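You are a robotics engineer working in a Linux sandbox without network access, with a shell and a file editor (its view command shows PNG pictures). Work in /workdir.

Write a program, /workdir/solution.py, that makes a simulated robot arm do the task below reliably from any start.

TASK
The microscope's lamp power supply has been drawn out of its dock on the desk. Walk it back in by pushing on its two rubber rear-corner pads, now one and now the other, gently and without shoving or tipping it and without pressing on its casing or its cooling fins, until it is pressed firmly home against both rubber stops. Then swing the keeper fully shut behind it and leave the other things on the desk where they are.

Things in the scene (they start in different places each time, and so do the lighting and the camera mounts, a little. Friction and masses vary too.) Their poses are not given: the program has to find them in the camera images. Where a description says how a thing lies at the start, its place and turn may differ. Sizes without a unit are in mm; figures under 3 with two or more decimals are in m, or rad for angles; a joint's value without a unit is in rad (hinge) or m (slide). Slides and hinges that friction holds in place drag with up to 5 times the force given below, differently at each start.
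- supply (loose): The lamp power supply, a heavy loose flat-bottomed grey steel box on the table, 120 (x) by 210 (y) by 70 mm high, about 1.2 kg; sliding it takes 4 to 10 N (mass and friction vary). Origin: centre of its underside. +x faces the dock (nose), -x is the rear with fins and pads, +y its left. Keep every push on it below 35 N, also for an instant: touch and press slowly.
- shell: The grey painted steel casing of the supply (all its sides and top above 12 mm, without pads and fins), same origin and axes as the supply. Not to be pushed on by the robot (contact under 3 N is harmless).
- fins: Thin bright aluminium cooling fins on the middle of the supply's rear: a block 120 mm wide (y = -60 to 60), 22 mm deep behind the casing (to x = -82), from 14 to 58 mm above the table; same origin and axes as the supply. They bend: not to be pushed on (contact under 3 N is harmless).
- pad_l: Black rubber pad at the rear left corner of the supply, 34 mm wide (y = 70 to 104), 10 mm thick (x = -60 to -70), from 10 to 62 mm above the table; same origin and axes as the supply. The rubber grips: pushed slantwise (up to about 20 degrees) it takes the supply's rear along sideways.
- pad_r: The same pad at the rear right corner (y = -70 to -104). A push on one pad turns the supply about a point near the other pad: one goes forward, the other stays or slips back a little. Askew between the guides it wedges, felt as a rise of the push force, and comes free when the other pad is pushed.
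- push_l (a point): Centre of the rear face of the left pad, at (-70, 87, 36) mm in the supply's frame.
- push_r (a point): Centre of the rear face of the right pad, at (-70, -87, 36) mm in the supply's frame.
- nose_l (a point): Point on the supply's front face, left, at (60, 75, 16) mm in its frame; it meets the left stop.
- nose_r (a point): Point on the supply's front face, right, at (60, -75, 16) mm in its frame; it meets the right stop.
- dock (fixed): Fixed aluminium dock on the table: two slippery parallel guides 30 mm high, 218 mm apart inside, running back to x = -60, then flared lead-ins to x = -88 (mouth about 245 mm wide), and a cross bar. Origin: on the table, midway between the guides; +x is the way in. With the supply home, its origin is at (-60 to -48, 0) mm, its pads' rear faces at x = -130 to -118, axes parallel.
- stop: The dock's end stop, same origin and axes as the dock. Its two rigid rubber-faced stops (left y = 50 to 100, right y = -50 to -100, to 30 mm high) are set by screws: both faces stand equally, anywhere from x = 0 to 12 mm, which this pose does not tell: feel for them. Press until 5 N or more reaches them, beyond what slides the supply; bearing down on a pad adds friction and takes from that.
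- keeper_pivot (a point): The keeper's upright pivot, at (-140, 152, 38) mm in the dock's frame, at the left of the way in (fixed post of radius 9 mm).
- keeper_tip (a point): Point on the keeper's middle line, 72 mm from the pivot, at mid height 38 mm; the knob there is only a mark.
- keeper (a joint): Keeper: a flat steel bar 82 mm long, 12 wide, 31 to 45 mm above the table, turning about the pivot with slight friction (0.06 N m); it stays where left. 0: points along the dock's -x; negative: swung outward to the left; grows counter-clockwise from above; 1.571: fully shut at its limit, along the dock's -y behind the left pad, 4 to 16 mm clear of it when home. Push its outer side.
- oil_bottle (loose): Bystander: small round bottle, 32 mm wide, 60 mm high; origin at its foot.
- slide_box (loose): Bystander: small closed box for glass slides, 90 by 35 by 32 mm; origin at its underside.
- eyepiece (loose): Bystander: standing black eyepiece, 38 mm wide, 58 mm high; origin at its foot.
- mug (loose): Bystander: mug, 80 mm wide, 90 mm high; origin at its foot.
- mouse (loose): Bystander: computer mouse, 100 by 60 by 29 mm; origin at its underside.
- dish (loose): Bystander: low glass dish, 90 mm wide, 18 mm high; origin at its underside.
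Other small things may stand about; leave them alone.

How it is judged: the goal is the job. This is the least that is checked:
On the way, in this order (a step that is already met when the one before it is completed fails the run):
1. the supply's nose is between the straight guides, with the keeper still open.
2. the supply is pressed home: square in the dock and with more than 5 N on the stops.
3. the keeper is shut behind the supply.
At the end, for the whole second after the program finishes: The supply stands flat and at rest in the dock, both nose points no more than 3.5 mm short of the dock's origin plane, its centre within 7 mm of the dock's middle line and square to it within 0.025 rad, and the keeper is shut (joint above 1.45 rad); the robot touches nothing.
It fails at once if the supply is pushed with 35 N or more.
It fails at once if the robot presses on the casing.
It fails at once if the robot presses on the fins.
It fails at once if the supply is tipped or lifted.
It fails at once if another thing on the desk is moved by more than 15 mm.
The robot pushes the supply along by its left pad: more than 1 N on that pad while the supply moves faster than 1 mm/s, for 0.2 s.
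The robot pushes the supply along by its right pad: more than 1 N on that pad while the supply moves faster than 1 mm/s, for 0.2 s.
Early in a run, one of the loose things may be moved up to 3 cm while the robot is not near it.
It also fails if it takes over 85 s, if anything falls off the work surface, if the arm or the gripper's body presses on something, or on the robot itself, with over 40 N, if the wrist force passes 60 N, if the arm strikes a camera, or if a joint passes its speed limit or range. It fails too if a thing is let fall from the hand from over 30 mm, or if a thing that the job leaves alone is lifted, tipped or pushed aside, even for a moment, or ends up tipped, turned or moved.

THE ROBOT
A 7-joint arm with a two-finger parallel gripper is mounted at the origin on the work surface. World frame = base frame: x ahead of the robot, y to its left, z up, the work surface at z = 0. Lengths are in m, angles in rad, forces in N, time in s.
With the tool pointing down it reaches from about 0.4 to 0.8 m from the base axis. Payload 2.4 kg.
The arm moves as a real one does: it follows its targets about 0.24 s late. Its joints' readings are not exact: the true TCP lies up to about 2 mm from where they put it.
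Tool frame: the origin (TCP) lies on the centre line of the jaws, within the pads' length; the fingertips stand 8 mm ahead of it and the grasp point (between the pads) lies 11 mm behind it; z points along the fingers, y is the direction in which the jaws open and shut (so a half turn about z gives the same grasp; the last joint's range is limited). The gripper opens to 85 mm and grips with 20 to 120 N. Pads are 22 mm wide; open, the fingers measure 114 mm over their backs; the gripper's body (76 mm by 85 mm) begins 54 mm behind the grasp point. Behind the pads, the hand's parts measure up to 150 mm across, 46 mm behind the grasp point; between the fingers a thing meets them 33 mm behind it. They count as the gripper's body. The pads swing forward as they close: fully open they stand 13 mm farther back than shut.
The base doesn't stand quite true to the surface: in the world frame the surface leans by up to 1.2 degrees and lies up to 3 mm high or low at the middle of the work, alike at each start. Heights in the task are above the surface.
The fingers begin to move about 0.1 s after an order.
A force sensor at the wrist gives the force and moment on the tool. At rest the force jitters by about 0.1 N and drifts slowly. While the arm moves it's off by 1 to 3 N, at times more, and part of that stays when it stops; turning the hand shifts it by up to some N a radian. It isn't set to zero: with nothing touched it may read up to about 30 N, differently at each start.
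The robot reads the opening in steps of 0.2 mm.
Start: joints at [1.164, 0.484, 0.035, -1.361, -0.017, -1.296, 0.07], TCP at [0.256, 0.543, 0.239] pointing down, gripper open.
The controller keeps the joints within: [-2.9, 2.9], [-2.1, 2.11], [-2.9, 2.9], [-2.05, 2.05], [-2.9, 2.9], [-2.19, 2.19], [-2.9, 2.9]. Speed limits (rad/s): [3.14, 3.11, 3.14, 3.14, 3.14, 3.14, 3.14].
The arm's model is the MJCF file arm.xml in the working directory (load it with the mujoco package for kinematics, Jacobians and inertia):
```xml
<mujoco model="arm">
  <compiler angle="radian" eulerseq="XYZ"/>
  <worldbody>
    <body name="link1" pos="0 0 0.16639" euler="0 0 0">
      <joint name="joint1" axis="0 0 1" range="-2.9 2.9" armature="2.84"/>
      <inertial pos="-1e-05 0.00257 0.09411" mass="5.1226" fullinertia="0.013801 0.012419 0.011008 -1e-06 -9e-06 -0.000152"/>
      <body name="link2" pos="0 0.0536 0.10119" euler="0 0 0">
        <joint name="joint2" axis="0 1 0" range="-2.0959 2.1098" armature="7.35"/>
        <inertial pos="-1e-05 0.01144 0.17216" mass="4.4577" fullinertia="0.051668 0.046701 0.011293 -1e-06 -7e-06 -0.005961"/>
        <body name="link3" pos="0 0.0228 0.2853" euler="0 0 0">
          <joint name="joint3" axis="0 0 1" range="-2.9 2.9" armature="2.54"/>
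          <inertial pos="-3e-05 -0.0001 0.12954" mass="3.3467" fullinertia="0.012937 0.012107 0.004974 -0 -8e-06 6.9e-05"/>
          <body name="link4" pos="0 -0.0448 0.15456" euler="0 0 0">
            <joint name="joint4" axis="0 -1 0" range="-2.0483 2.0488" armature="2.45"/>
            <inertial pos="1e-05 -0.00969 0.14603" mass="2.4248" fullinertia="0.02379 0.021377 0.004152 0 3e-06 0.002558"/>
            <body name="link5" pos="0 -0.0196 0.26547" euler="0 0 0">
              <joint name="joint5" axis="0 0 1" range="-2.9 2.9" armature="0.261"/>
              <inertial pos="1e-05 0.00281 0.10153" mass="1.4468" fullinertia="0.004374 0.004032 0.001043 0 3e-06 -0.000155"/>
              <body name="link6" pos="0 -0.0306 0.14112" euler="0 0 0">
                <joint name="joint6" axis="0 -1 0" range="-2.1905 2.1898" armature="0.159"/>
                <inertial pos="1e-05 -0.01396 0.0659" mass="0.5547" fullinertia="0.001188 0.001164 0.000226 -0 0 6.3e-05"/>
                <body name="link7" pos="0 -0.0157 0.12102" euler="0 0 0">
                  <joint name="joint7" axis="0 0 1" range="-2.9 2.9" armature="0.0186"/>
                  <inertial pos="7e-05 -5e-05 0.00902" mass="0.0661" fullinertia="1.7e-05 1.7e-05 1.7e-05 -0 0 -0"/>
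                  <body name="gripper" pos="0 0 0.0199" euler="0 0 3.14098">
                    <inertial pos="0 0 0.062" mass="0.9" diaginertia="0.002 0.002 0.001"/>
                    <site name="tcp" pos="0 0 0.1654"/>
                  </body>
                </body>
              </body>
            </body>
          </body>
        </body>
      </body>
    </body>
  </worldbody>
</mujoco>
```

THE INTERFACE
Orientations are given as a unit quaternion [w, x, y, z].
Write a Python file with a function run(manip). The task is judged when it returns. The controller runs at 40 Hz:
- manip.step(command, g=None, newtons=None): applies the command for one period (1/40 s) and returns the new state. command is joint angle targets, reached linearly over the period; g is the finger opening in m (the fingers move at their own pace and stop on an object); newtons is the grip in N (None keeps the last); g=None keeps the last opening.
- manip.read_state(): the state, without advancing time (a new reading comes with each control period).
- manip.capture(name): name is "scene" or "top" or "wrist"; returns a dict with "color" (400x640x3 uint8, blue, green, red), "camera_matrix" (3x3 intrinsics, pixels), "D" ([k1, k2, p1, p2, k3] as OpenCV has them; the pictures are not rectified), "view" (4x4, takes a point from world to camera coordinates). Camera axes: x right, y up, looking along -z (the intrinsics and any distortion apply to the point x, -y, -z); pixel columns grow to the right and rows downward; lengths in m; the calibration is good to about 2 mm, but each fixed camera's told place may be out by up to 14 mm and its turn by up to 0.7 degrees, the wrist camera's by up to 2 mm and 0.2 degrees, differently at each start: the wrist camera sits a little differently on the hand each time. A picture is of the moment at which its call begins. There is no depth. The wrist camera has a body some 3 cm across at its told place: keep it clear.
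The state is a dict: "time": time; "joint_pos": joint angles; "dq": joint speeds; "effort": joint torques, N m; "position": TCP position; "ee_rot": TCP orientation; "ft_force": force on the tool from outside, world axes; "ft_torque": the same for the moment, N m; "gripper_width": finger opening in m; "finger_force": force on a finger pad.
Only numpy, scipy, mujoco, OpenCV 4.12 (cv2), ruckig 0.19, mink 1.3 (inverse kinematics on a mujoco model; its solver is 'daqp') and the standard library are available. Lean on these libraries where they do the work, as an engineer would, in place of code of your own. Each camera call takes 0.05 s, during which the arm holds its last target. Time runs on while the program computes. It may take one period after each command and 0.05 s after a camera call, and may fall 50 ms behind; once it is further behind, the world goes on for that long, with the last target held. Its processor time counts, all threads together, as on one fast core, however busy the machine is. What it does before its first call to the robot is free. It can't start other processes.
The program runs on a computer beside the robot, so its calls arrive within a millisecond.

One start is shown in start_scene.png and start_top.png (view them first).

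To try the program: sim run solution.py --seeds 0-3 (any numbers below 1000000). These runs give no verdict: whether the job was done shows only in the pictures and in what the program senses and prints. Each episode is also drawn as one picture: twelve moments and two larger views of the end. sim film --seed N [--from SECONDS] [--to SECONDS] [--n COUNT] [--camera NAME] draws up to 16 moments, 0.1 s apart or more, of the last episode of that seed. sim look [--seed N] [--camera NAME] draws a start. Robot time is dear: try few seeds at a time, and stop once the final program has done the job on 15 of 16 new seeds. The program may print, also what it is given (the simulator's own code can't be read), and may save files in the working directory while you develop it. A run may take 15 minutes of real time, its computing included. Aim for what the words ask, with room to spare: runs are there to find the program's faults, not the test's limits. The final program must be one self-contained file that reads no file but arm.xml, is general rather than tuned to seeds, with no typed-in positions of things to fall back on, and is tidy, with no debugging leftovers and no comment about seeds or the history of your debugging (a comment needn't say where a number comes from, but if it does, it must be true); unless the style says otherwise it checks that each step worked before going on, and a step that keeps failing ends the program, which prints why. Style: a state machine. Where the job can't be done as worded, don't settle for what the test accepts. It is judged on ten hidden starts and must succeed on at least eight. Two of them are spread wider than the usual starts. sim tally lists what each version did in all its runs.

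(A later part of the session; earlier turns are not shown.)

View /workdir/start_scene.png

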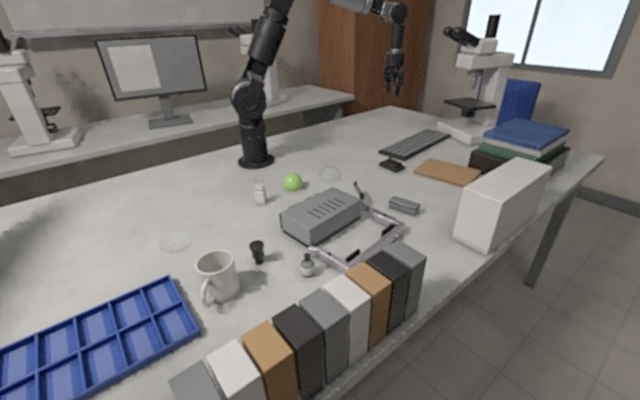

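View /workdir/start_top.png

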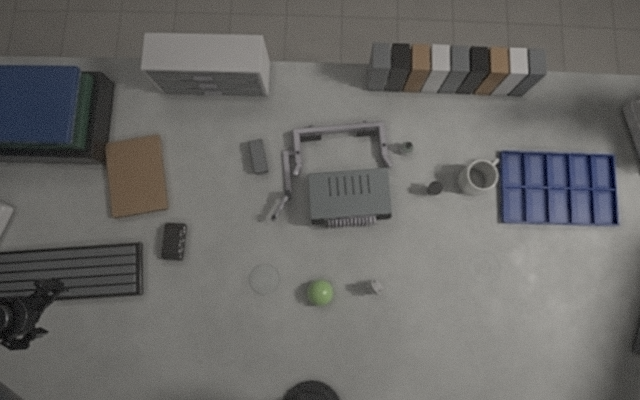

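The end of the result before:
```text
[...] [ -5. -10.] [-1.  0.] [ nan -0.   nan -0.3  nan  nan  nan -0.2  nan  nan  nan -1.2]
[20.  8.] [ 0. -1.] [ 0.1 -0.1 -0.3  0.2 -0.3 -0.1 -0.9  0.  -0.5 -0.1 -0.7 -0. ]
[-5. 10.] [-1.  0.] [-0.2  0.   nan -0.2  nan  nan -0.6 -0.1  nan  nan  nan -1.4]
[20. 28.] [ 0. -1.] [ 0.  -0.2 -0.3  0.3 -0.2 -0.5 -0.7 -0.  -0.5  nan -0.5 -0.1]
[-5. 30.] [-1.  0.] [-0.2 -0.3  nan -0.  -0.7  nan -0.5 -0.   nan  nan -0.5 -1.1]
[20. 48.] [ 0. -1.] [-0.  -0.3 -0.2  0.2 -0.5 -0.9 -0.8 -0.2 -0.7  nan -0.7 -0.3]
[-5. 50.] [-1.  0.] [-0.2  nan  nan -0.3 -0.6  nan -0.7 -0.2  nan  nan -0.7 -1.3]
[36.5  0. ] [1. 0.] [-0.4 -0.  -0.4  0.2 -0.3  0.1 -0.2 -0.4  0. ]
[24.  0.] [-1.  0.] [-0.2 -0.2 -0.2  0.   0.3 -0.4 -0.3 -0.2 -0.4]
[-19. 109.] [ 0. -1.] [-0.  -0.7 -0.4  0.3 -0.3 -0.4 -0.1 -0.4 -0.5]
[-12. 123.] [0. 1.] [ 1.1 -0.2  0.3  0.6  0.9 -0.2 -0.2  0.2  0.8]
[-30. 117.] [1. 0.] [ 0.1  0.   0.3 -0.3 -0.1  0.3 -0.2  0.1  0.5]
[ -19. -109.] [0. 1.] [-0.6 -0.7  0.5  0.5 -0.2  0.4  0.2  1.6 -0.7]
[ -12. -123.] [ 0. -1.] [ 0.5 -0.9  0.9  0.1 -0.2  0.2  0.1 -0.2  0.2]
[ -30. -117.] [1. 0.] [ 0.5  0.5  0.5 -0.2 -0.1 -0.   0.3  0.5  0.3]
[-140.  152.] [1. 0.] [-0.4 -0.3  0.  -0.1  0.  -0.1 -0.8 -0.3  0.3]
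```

```bash
cd /workdir; python - <<'E'
s=open('dev/a_vision.py').read()
a=s.index("def fit(")
s=s[:a]+'''def fit(things, pictures, place, start, spread):
    """Refine the parameters of place(*parameters), which gives a 4x4 pose for each of the things.

    `spread` is how far each parameter may plausibly be from `start`. Returns the parameters and,
    for the thing that fits worst, the share of its edge points in sight that lie on an edge.
    """
    start, spread = np.array(start, float), np.array(spread, float)
    change = np.zeros(len(start))

    def misfits(change):
        """For each thing, the pixel distances of its edge points from the edges found."""
        poses = place(*(start + change * spread))
        return [np.concatenate([((picture.project(apply(T, edges.points[found])) - pixels) * across).sum(1)
                                for picture, (found, pixels, across, _) in zip(pictures, match)])
                for edges, T, match in zip(things, poses, matches)]

    def residuals(change):
        return np.concatenate(misfits(change) + [change])

    for window in (4 * MM, 2.8 * MM, 2 * MM, 1.6 * MM):
        matches = [[find_edges(edges, picture, T, window) for picture in pictures]
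                   for edges, T in zip(things, place(*(start + change * spread)))]
        errors = residuals(change)
        jacobian = approx_fprime(change, residuals, 1e-3).reshape(len(errors), -1)
        step = np.zeros(len(start))
        for _ in range(8):
            weights = 1 / (1 + ((errors + jacobian @ step) / (window / (3 * MM))) ** 2)
            step = -np.linalg.solve(jacobian.T * weights @ jacobian, jacobian.T * weights @ errors)
        change = change + step
    quality = min(np.sum(np.abs(misfit) < 1.0) / max(sum(m[3].sum() for m in match), len(edges.dark) / 2)
                  for edges, match, misfit in zip(things, matches, misfits(change)))
    return start + change * spread, quality
'''
open('dev/a_vision.py','w').write(s)
E
cat > dev/b_arm.py <<'E'


# ---------------------------------------------------------------- arm

PERIOD = 1 / 40
NIB = np.array([11.0, 0.0, 8.0]) * MM   # the shut fingertips' leading edge, in the tool frame
LEAN = 0.12     # the hand leans back, so that only the nib can touch the supply
SWIVEL = -0.6   # joint 3: with the elbow swung aside the arm reaches closer to its base


class Arm:
    """Moves the nib of the shut gripper. Places are given in the frame `base`."""

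    def __init__(self, manip):
        self.manip = manip
        self.state = manip.read_state()
        self.base = np.eye(4)
        self.forces = [self.state["ft_force"]]
        self.force_zero = self.state["ft_force"]

        model = mujoco.MjModel.from_xml_path("arm.xml")
        self.joints = mink.Configuration(model, np.array(self.state["joint_pos"]))
        self.tool_task = mink.FrameTask("tcp", "site", 1.0, 0.2, lm_damping=1e-3)
        self.elbow_task = mink.PostureTask(model, 3e-3 * np.eye(7)[2])
        self.limits = [mink.ConfigurationLimit(model, min_distance_from_limits=0.04)]

        # The commanded motion, in the world frame: nib x, y, z, hand yaw, hand lean, joint 3.
        R = Rotation.from_quat(self.state["ee_rot"], scalar_first=True).as_matrix()
        self.generator = ruckig.Ruckig(6, PERIOD)
        self.motion, self.next_motion = ruckig.InputParameter(6), ruckig.OutputParameter(6)
        self.motion.current_position = [*self.nib(), np.arctan2(R[1, 0], R[0, 0]), np.arcsin(R[2, 0]),
                                        self.state["joint_pos"][2]]
        self.motion.synchronization = ruckig.Synchronization.Phase
        self.motion.max_acceleration = [1.5, 1.5, 1.5, 4, 4, 3]
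        self.motion.max_jerk = [15, 15, 15, 40, 40, 30]

    def nib(self):
        """Where the nib is."""
        R = Rotation.from_quat(self.state["ee_rot"], scalar_first=True)
        return apply(np.linalg.inv(self.base), self.state["position"] + R.apply(NIB))

    def target(self):
        """Where the nib is told to be."""
        return apply(np.linalg.inv(self.base), self.motion.current_position[:3])

    def push(self):
        """The force that the hand exerts."""
        return (self.force_zero - np.mean(self.forces[-2:], 0)) @ self.base[:3, :3]

    def zero_force(self):
        self.force_zero = np.mean(self.forces[-6:], 0)

    def step(self):
        *nib, yaw, lean, swivel = self.motion.current_position
        R = Rotation.from_euler("ZYX", [yaw, -lean, np.pi]).as_matrix()
        self.tool_task.set_target(mink.SE3.from_rotation_and_translation(mink.SO3.from_matrix(R), nib - R @ NIB))
        self.elbow_task.set_target(swivel * np.eye(7)[2])
        for _ in range(2):
            change = mink.solve_ik(self.joints, [self.tool_task, self.elbow_task], 1.0, "daqp", 1e-7, limits=self.limits)
            self.joints.integrate_inplace(change, 1.0)
        self.state = self.manip.step(self.joints.q, g=0.0)
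        self.forces = self.forces[-9:] + [self.state["ft_force"]]

    def wait(self, seconds):
        for _ in range(round(seconds / PERIOD)):
            self.step()

    def set_target(self, place):
        """Command the nib straight to a place close by, for one period."""
        self.motion.current_position = [*apply(self.base, place), *self.motion.current_position[3:]]
        self.motion.current_velocity = self.motion.current_acceleration = [0.0] * 6
        self.step()

    def move(self, place, yaw=0.0, speed=0.35, until=None):
        """Move the nib smoothly to a place, or hand over to the next move, still moving, once until() holds."""
        yaw += np.arctan2(self.base[1, 0], self.base[0, 0])
        self.motion.target_position = [*apply(self.base, place), yaw, LEAN, SWIVEL]
        self.motion.max_velocity = [speed, speed, speed, 1.2, 1.0, 0.8]
        while not (until and until()):
            result = self.generator.update(self.motion, self.next_motion)
            self.next_motion.pass_to_input(self.motion)
            self.step()
            if result != ruckig.Result.Working and not until:
                break

    def picture(self, camera):
        return Picture(self.manip.capture(camera), shows_hand=camera == "wrist")
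E
cat > dev/rec.py <<'E'


class _Rec:
    def __init__(s,m): s.m=m; s.log=[]; s.pics=[]; s.notes=[]
    def step(s,q,**k):
        st=s.m.step(q,**k); s.log.append((np.array(q),st)); return st
    def read_state(s): return s.m.read_state()
    def capture(s,n):
        st=s.m.read_state(); c=s.m.capture(n); c['name']=n; c['state']=st; s.pics.append(c); return c
_run=run
def run(manip):
    import pickle,time,os
    np.set_printoptions(precision=4,suppress=True,linewidth=170)
    r=_Rec(manip)
    try: _run(r)
    finally:
        n='data/r_%d_%d.pkl'%(int(time.time()),os.getpid()); print('saved',n)
        pickle.dump((r.pics,r.log,r.notes),open(n,'wb'))
E
cat > dev/x1.py <<'E'
def run(manip):
    arm=Arm(manip)
    s=search(SUPPLY,arm.picture('top'),np.eye(4),(.58,0),(.18,.27),np.arange(-.7,.71,.05),3*MM)
    arm.move(apply(frame(*s),(.02,.04,.22)),s[2],speed=.45); arm.wait(.3)
    p1=arm.picture('wrist')
    s=search(SUPPLY,p1,np.eye(4),s,(.06,.06),s[2]+np.arange(-.3,.31,.03))
    d=search(DOCK,p1,np.eye(4),apply(frame(*s),(.15,0,0)),(.09,.09),s[2]+np.arange(-.5,.51,.025))
    arm.move(apply(frame(*d),(-.14,-.06,.17)),d[2]); arm.wait(.3); p2=arm.picture('wrist')
    r,q=fit([DOCK,SUPPLY],[p1,p2],lambda *p:(frame(*p[:3],*p[6:]),frame(*p[:3],*p[6:])@frame(*p[3:6])),[*d,*apply(np.linalg.inv(frame(*d)),(*s[:2],0))[:2],s[2]-d[2],0,0,0],[.01,.01,.05,.01,.01,.05,.004,.015,.015])
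    print(r,q,arm.state['time']); TD=arm.base=frame(*r[:3],*r[6:]); S=r[3:6]; manip.notes.append(('dock',TD))
    def look(S):
        p=arm.picture('wrist'); s=search(SUPPLY,p,TD,S,(.03,.02),S[2]+np.arange(-.24,.25,.03))
        r,q=fit([SUPPLY],[p],lambda *p:[TD@frame(*p)],[*s,0],[.01,.01,.05,.003]); print('  t%.2f look'%arm.state['time'],r,round(q,2)); return r[:3]
    side=1 if S[2]>0 else -1
    for n in range(9):
        T=frame(*S); a=apply(T,(-.09,side*.088,.1)); 
        arm.move(a,S[2]/2); a[2]=.034; arm.move(a,S[2]/2); a=apply(T,(-.078,side*.088,.034)); arm.move(a,S[2]/2); arm.wait(.5); arm.zero_force()
        pad=apply(T,(-.07,side*.088,.034)); p=a.copy(); t0=arm.state['time']; tr=[]
        L=.008+np.clip((side*S[2]+.1)*.19,.02,.045)
        while p[0]-a[0]<L and arm.push()[0]<20:
            v=.02 if p[0]<-.135 else .008
            p[0]+=v*PERIOD; arm.set_target(p); tr.append(np.r_[arm.state['time'],p[0]-pad[0],arm.nib()-pad,arm.push()])
        blocked=arm.push()[0]>=20
        if blocked: p[0]-=.002
        for i in range(16): arm.set_target(p); tr.append(np.r_[arm.state['time'],p[0]-pad[0],arm.nib()-pad,arm.push()])
        tr=np.array(tr); manip.notes.append(('push',side,S,tr))
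        print('push',side,'t%.1f'%t0,'d %.1f'%(tr[-1,2]*1e3),'Fmax',tr[:,5].max().round(1),'blocked',blocked)
        S=S+[tr[-1,2]/2,0,-side*tr[-1,2]/.25]
        arm.move(p+[-.015,0,0],S[2]/2); arm.move(p+[-.02,0,.07],S[2]/2); arm.wait(.2); S=look(S)
        T=frame(*S); side=-side
        arm.move(apply(T,(-.09,side*.088,.1)),S[2]/2,until=lambda:arm.nib()[1]*side>-.02); look(S)
E
cat dev/a_vision.py dev/b_arm.py dev/x1.py dev/rec.py > dev/e.py; sim run dev/e.py --seeds 1-2
```

```text
seed 1: ran (59.03 s, 0.38 s of it while the program computed)
  peaks (forces smoothed over 0.04 s; joint_speed as a share of its limit): {'wrist_N': 30.06, 'joint_speed': 0.26}
  printed:
    [ 0.7002 -0.0504  0.1433 -0.1647 -0.0017 -0.0253 -0.0003  0.0133 -0.0043] 0.6220095693779905 3.225
    push -1 t5.3 d 23.7 Fmax 2.8 blocked False
      t8.40 look [-0.1521  0.0063  0.0936 -0.0007] 0.83
      t9.03 look [-0.152   0.0063  0.0934 -0.0006] 0.81
    push 1 t10.7 d 36.7 Fmax 2.1 blocked False
      t14.47 look [-0.1311 -0.0055 -0.0851 -0.    ] 0.88
      t15.12 look [-0.1311 -0.0059 -0.0853 -0.0011] 0.85
    push -1 t16.8 d 35.0 Fmax 3.5 blocked False
      t20.50 look [-0.1109 -0.0005  0.0844 -0.0011] 0.84
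      t21.12 look [-0.1107 -0.0005  0.0843 -0.001 ] 0.79
    push 1 t22.8 d 35.2 Fmax 11.0 blocked False
      t26.48 look [-0.0834 -0.0037 -0.0018 -0.0002] 0.86
      t27.10 look [-0.0834 -0.0041 -0.0018 -0.0013] 0.88
    push -1 t28.8 d 19.5 Fmax 2.4 blocked False
      t31.70 look [-0.0713 -0.0002  0.0722 -0.0013] 0.84
      t32.35 look [-0.0712 -0.0002  0.072  -0.0011] 0.8
    push 1 t34.0 d 30.4 Fmax 11.9 blocked False
      t39.08 look [-0.0481 -0.0038 -0.003  -0.0007] 0.86
      t39.70 look [-0.0481 -0.0041 -0.0028 -0.0015] 0.84
    push -1 t41.4 d 1.6 Fmax 21.7 blocked True
      t44.98 look [-0.0481 -0.0041 -0.0022 -0.0012] 0.78
      t45.62 look [-0.0482 -0.004  -0.0028 -0.0014] 0.78
    push 1 t47.3 d 1.1 Fmax 22.5 blocked True
      t50.83 look [-0.0481 -0.0039 -0.0027 -0.0009] 0.84
      t51.45 look [-0.0478 -0.0041 -0.0037 -0.0014] 0.82
    push -1 t53.1 d 1.6 Fmax 22.0 blocked True
      t56.83 look [-0.048  -0.0041 -0.0021 -0.001 ] 0.87
      t57.48 look [-0.0482 -0.004  -0.0014 -0.0016] 0.83
    saved data/r_1799218260_4407.pkl
seed 2: ran (58.04 s, 0.17 s of it while the program computed)
  peaks (forces smoothed over 0.04 s; joint_speed as a share of its limit): {'wrist_N': 31.76, 'joint_speed': 0.41}
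  printed:
    [ 0.673  -0.0348 -0.1381 -0.1599  0.0033 -0.1223 -0.0004  0.0048 -0.0062] 0.6657534246575343 3.0917
    push -1 t5.2 d 41.9 Fmax 6.3 blocked False
      t9.29 look [-0.1358  0.0107  0.0849  0.0004] 0.87
      t9.89 look [-0.1362  0.0128  0.0867 -0.0004] 0.49
    push 1 t11.6 d 35.2 Fmax 2.2 blocked False
      t15.29 look [-0.1167 -0.0011 -0.0881 -0.0002] 0.71
      t15.94 look [-0.1164 -0.003  -0.0889  0.0006] 0.46
    push -1 t17.6 d 35.7 Fmax 3.3 blocked False
      t21.32 look [-0.0896  0.0031 -0.001  -0.0003] 0.83
      t21.94 look [-0.0899  0.0053  0.0008  0.0008] 0.59
    push 1 t23.6 d 19.5 Fmax 3.4 blocked False
      t26.47 look [-0.0773 -0.001  -0.0662 -0.0006] 0.71
      t27.12 look [-0.0768 -0.0028 -0.0661  0.0004] 0.51
    push -1 t28.7 d 26.2 Fmax 22.7 blocked False
      t33.24 look [-0.0589  0.003   0.0031 -0.0005] 0.84
      t33.87 look [-0.0594  0.0051  0.0037  0.0009] 0.52
    push 1 t35.5 d 1.0 Fmax 22.1 blocked True
      t38.87 look [-0.06    0.0027  0.0045 -0.0012] 0.72
      t39.52 look [-0.0594  0.003   0.0026 -0.    ] 0.48
    push -1 t41.2 d 2.8 Fmax 22.6 blocked True
      t44.64 look [-0.0591  0.003   0.0045 -0.0005] 0.85
      t45.27 look [-0.0594  0.0052  0.0041 -0.0003] 0.53
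    push 1 t46.9 d 1.3 Fmax 22.2 blocked True
      t50.29 look [-0.0599  0.0029  0.0037 -0.0007] 0.65
      t50.94 look [-0.0594  0.0028  0.0031 -0.0007] 0.49
    push -1 t52.6 d 2.8 Fmax 22.4 blocked True
      t56.07 look [-0.0591  0.0028  0.005  -0.0007] 0.85
      t56.69 look [-0.0596  0.0048  0.0067  0.0006] 0.56
    saved data/r_1799218270_4408.pkl
seed 1 drawn, picture: /workdir/pics/film_6_1.png
seed 2 drawn, picture: /workdir/pics/film_6_2.png
2 run
```

```bash
cd /workdir; cat > dev/pl.py <<'E'
import pickle,sys,glob,numpy as np,cv2
np.set_printoptions(precision=2,suppress=True,linewidth=170)
def plot(series,w=460,h=260,title='',yr=(-12,32)):
    im=np.full((h,w,3),255,np.uint8); x0=min(s[0].min() for s in series); x1=max(s[0].max() for s in series)
    X=lambda x:((x-x0)/(x1-x0)*(w-30)+25); Y=lambda y:(h-(y-yr[0])/(yr[1]-yr[0])*h)
    for y in range(-10,35,5): cv2.line(im,(25,int(Y(y))),(w,int(Y(y))),(220,)*3); cv2.putText(im,str(y),(0,int(Y(y))+4),0,.35,(0,0,0))
    for x in np.arange(np.ceil(x0),x1): cv2.line(im,(int(X(x)),0),(int(X(x)),h),(220,)*3)
    for (x,y),c in zip(series,[(0,0,255),(0,160,0),(255,0,0),(0,0,0),(150,150,150)]): cv2.polylines(im,[np.c_[X(x),Y(y)].astype(np.int32)],False,c,1,cv2.LINE_AA)
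    cv2.putText(im,title,(30,14),0,.45,(0,0,0)); return im
def grid(ims,n=4):
    ims=ims+[ims[0]*0]*(-len(ims)%n); return np.vstack([np.hstack(ims[i:i+n]) for i in range(0,len(ims),n)])
if __name__=='__main__':
    ims=[]
    for f in sys.argv[1:]:
        pics,log,notes=pickle.load(open(f,'rb'))
        for n in notes:
            if n[0]=='push':
                tr=n[3]; t=tr[:,0]; ims.append(plot([(t,tr[:,5]),(t,tr[:,6]),(t,tr[:,7]),(t,tr[:,2]*1e3),(t,tr[:,1]*1e3)],title=str((n[1],(n[2]*1e3).round()))))
    cv2.imwrite('m.png',grid(ims))
E
python dev/pl.py data/r_*.pkl; python - <<'E'
import pickle,glob,numpy as np
np.set_printoptions(precision=2,suppress=True,linewidth=170)
pics,log,notes=pickle.load(open(sorted(glob.glob('data/r_*'))[0],'rb'))
tr=notes[7][3]; print((tr*[1,1e3,1e3,1e3,1e3,1,1,1])[30:])
E
```

View /workdir/m.png

View /workdir/pics/film_6_2.png

```text
[[ 42.15  -1.8   -3.65  -0.05   0.02   0.25   0.12   0.01]
 [ 42.17  -1.6   -3.44  -0.03   0.02   0.14   0.17  -0.01]
 [ 42.2   -1.4   -3.24  -0.03   0.01   0.2    0.29   0.07]
 [ 42.23  -1.2   -3.04  -0.04   0.02   0.35   0.3    0.06]
 [ 42.25  -1.    -2.84  -0.04   0.02   0.33   0.26   0.11]
 [ 42.27  -0.8   -2.63  -0.03   0.02   0.05   0.23   0.08]
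 [ 42.3   -0.6   -2.44  -0.03   0.02  -0.13   0.29   0.07]
 [ 42.33  -0.4   -2.24  -0.03   0.01  -0.14   0.23   0.2 ]
 [ 42.35  -0.2   -2.04  -0.03   0.02  -0.06   0.11   0.17]
 [ 42.38   0.    -1.83  -0.03   0.02   0.05   0.11   0.11]
 [ 42.4    0.2   -1.63  -0.02   0.02   0.21   0.19   0.11]
 [ 42.42   0.4   -1.43  -0.03   0.02   0.26   0.07   0.21]
 [ 42.45   0.6   -1.22  -0.03   0.02   0.15  -0.     0.24]
 [ 42.48   0.8   -1.02  -0.02   0.02  -0.05   0.25   0.32]
 [ 42.5    1.    -0.82  -0.02   0.02  -0.09   0.41   0.45]
 [ 42.52   1.2   -0.61  -0.01   0.02  -0.09   0.16   0.42]
 [ 42.55   1.4   -0.42  -0.02   0.02  -0.14  -0.16   0.44]
 [ 42.58   1.6   -0.21  -0.01   0.02   0.    -0.18   0.37]
 [ 42.6    1.8   -0.01  -0.01   0.01   0.16  -0.1    0.33]
 [ 42.62   2.     0.19  -0.     0.02   0.2   -0.     0.38]
 [ 42.65   2.2    0.39  -0.     0.02   0.25   0.04   0.39]
 [ 42.67   2.4    0.6    0.     0.01   0.4    0.02   0.38]
 [ 42.7    2.6    0.8    0.     0.02   0.19   0.01   0.51]
 [ 42.73   2.8    0.98   0.01   0.01   0.22   0.1    0.36]
 [ 42.75   3.     1.08   0.03  -0.02   1.17   0.36   0.1 ]
 [ 42.77   3.2    1.11   0.05  -0.05   2.26   0.81  -0.13]
 [ 42.8    3.4    1.14   0.06  -0.1    2.89   1.23  -0.77]
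 [ 42.83   3.6    1.18   0.04  -0.11   3.51   1.27  -1.47]
 [ 42.85   3.8    1.21   0.05  -0.13   4.44   1.24  -2.12]
 [ 42.88   4.     1.25   0.06  -0.15   5.4    1.32  -2.7 ]
 [ 42.9    4.2    1.28   0.04  -0.16   6.2    1.17  -3.21]
 [ 42.92   4.4    1.3    0.03  -0.17   6.93   1.09  -3.85]
 [ 42.95   4.6    1.33   0.03  -0.19   7.58   0.99  -4.53]
 [ 42.98   4.8    1.35   0.03  -0.2    8.07   0.82  -5.19]
 [ 43.     5.     1.37   0.04  -0.22   8.65   0.91  -5.77]
 [ 43.02   5.2    1.38   0.03  -0.23   9.48   0.91  -6.35]
 [ 43.05   5.4    1.4    0.03  -0.24  10.2    0.85  -6.96]
 [ 43.08   5.6    1.42   0.03  -0.25  10.75   0.86  -7.47]
 [ 43.1    5.8    1.43   0.02  -0.26  11.45   0.65  -8.  ]
 [ 43.12   6.     1.45   0.02  -0.27  12.23   0.45  -8.63]
 [ 43.15   6.2    1.47   0.02  -0.28  12.91   0.37  -9.32]
 [ 43.17   6.4    1.48   0.02  -0.3   13.38   0.15  -9.95]
 [ 43.2    6.6    1.5    0.01  -0.31  13.85   0.04 -10.43]
 [ 43.23   6.8    1.51   0.01  -0.31  14.63  -0.1  -10.81]
 [ 43.25   7.     1.52   0.01  -0.32  15.17  -0.35 -11.05]
 [ 43.27   7.2    1.53  -0.    -0.31  15.49  -0.37 -11.3 ]
 [ 43.3    7.4    1.54  -0.    -0.32  15.92  -0.57 -11.73]
 [ 43.33   7.6    1.55  -0.01  -0.33  16.42  -0.74 -12.1 ]
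 [ 43.35   7.8    1.57  -0.    -0.33  17.07  -0.7  -12.57]
 [ 43.38   8.     1.57  -0.02  -0.34  17.61  -0.78 -13.15]
 [ 43.4    8.2    1.58  -0.02  -0.34  18.22  -0.88 -13.55]
 [ 43.42   8.4    1.6   -0.03  -0.35  18.71  -1.09 -13.87]
 [ 43.45   8.6    1.61  -0.02  -0.35  19.1   -1.36 -14.11]
 [ 43.48   8.8    1.62  -0.03  -0.36  19.61  -1.58 -14.6 ]
 [ 43.5    9.     1.63  -0.03  -0.37  20.02  -1.6  -15.24]
 [ 43.52   7.     1.64  -0.04  -0.37  20.57  -1.7  -15.58]
 [ 43.55   7.     1.65  -0.04  -0.38  21.25  -1.93 -15.88]
 [ 43.58   7.     1.67  -0.04  -0.38  21.65  -2.   -16.25]
 [ 43.6    7.     1.65  -0.05  -0.39  21.69  -2.05 -16.5 ]
 [ 43.62   7.     1.65  -0.05  -0.38  21.51  -2.24 -16.45]
 [ 43.65   7.     1.65  -0.06  -0.38  21.39  -2.31 -16.39]
 [ 43.67   7.     1.65  -0.06  -0.38  21.48  -2.31 -16.42]
 [ 43.7    7.     1.65  -0.05  -0.38  21.49  -2.27 -16.38]
 [ 43.73   7.     1.65  -0.06  -0.38  21.43  -2.18 -16.28]
 [ 43.75   7.     1.65  -0.06  -0.38  21.43  -2.18 -16.22]
 [ 43.77   7.     1.66  -0.05  -0.38  21.45  -2.26 -16.26]
 [ 43.8    7.     1.65  -0.05  -0.38  21.56  -2.24 -16.3 ]
 [ 43.83   7.     1.66  -0.05  -0.38  21.52  -2.16 -16.34]
 [ 43.85   7.     1.65  -0.06  -0.38  21.32  -2.22 -16.37]
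 [ 43.88   7.     1.66  -0.06  -0.38  21.42  -2.21 -16.37]
 [ 43.9    7.     1.65  -0.05  -0.38  21.54  -2.12 -16.3 ]]
```

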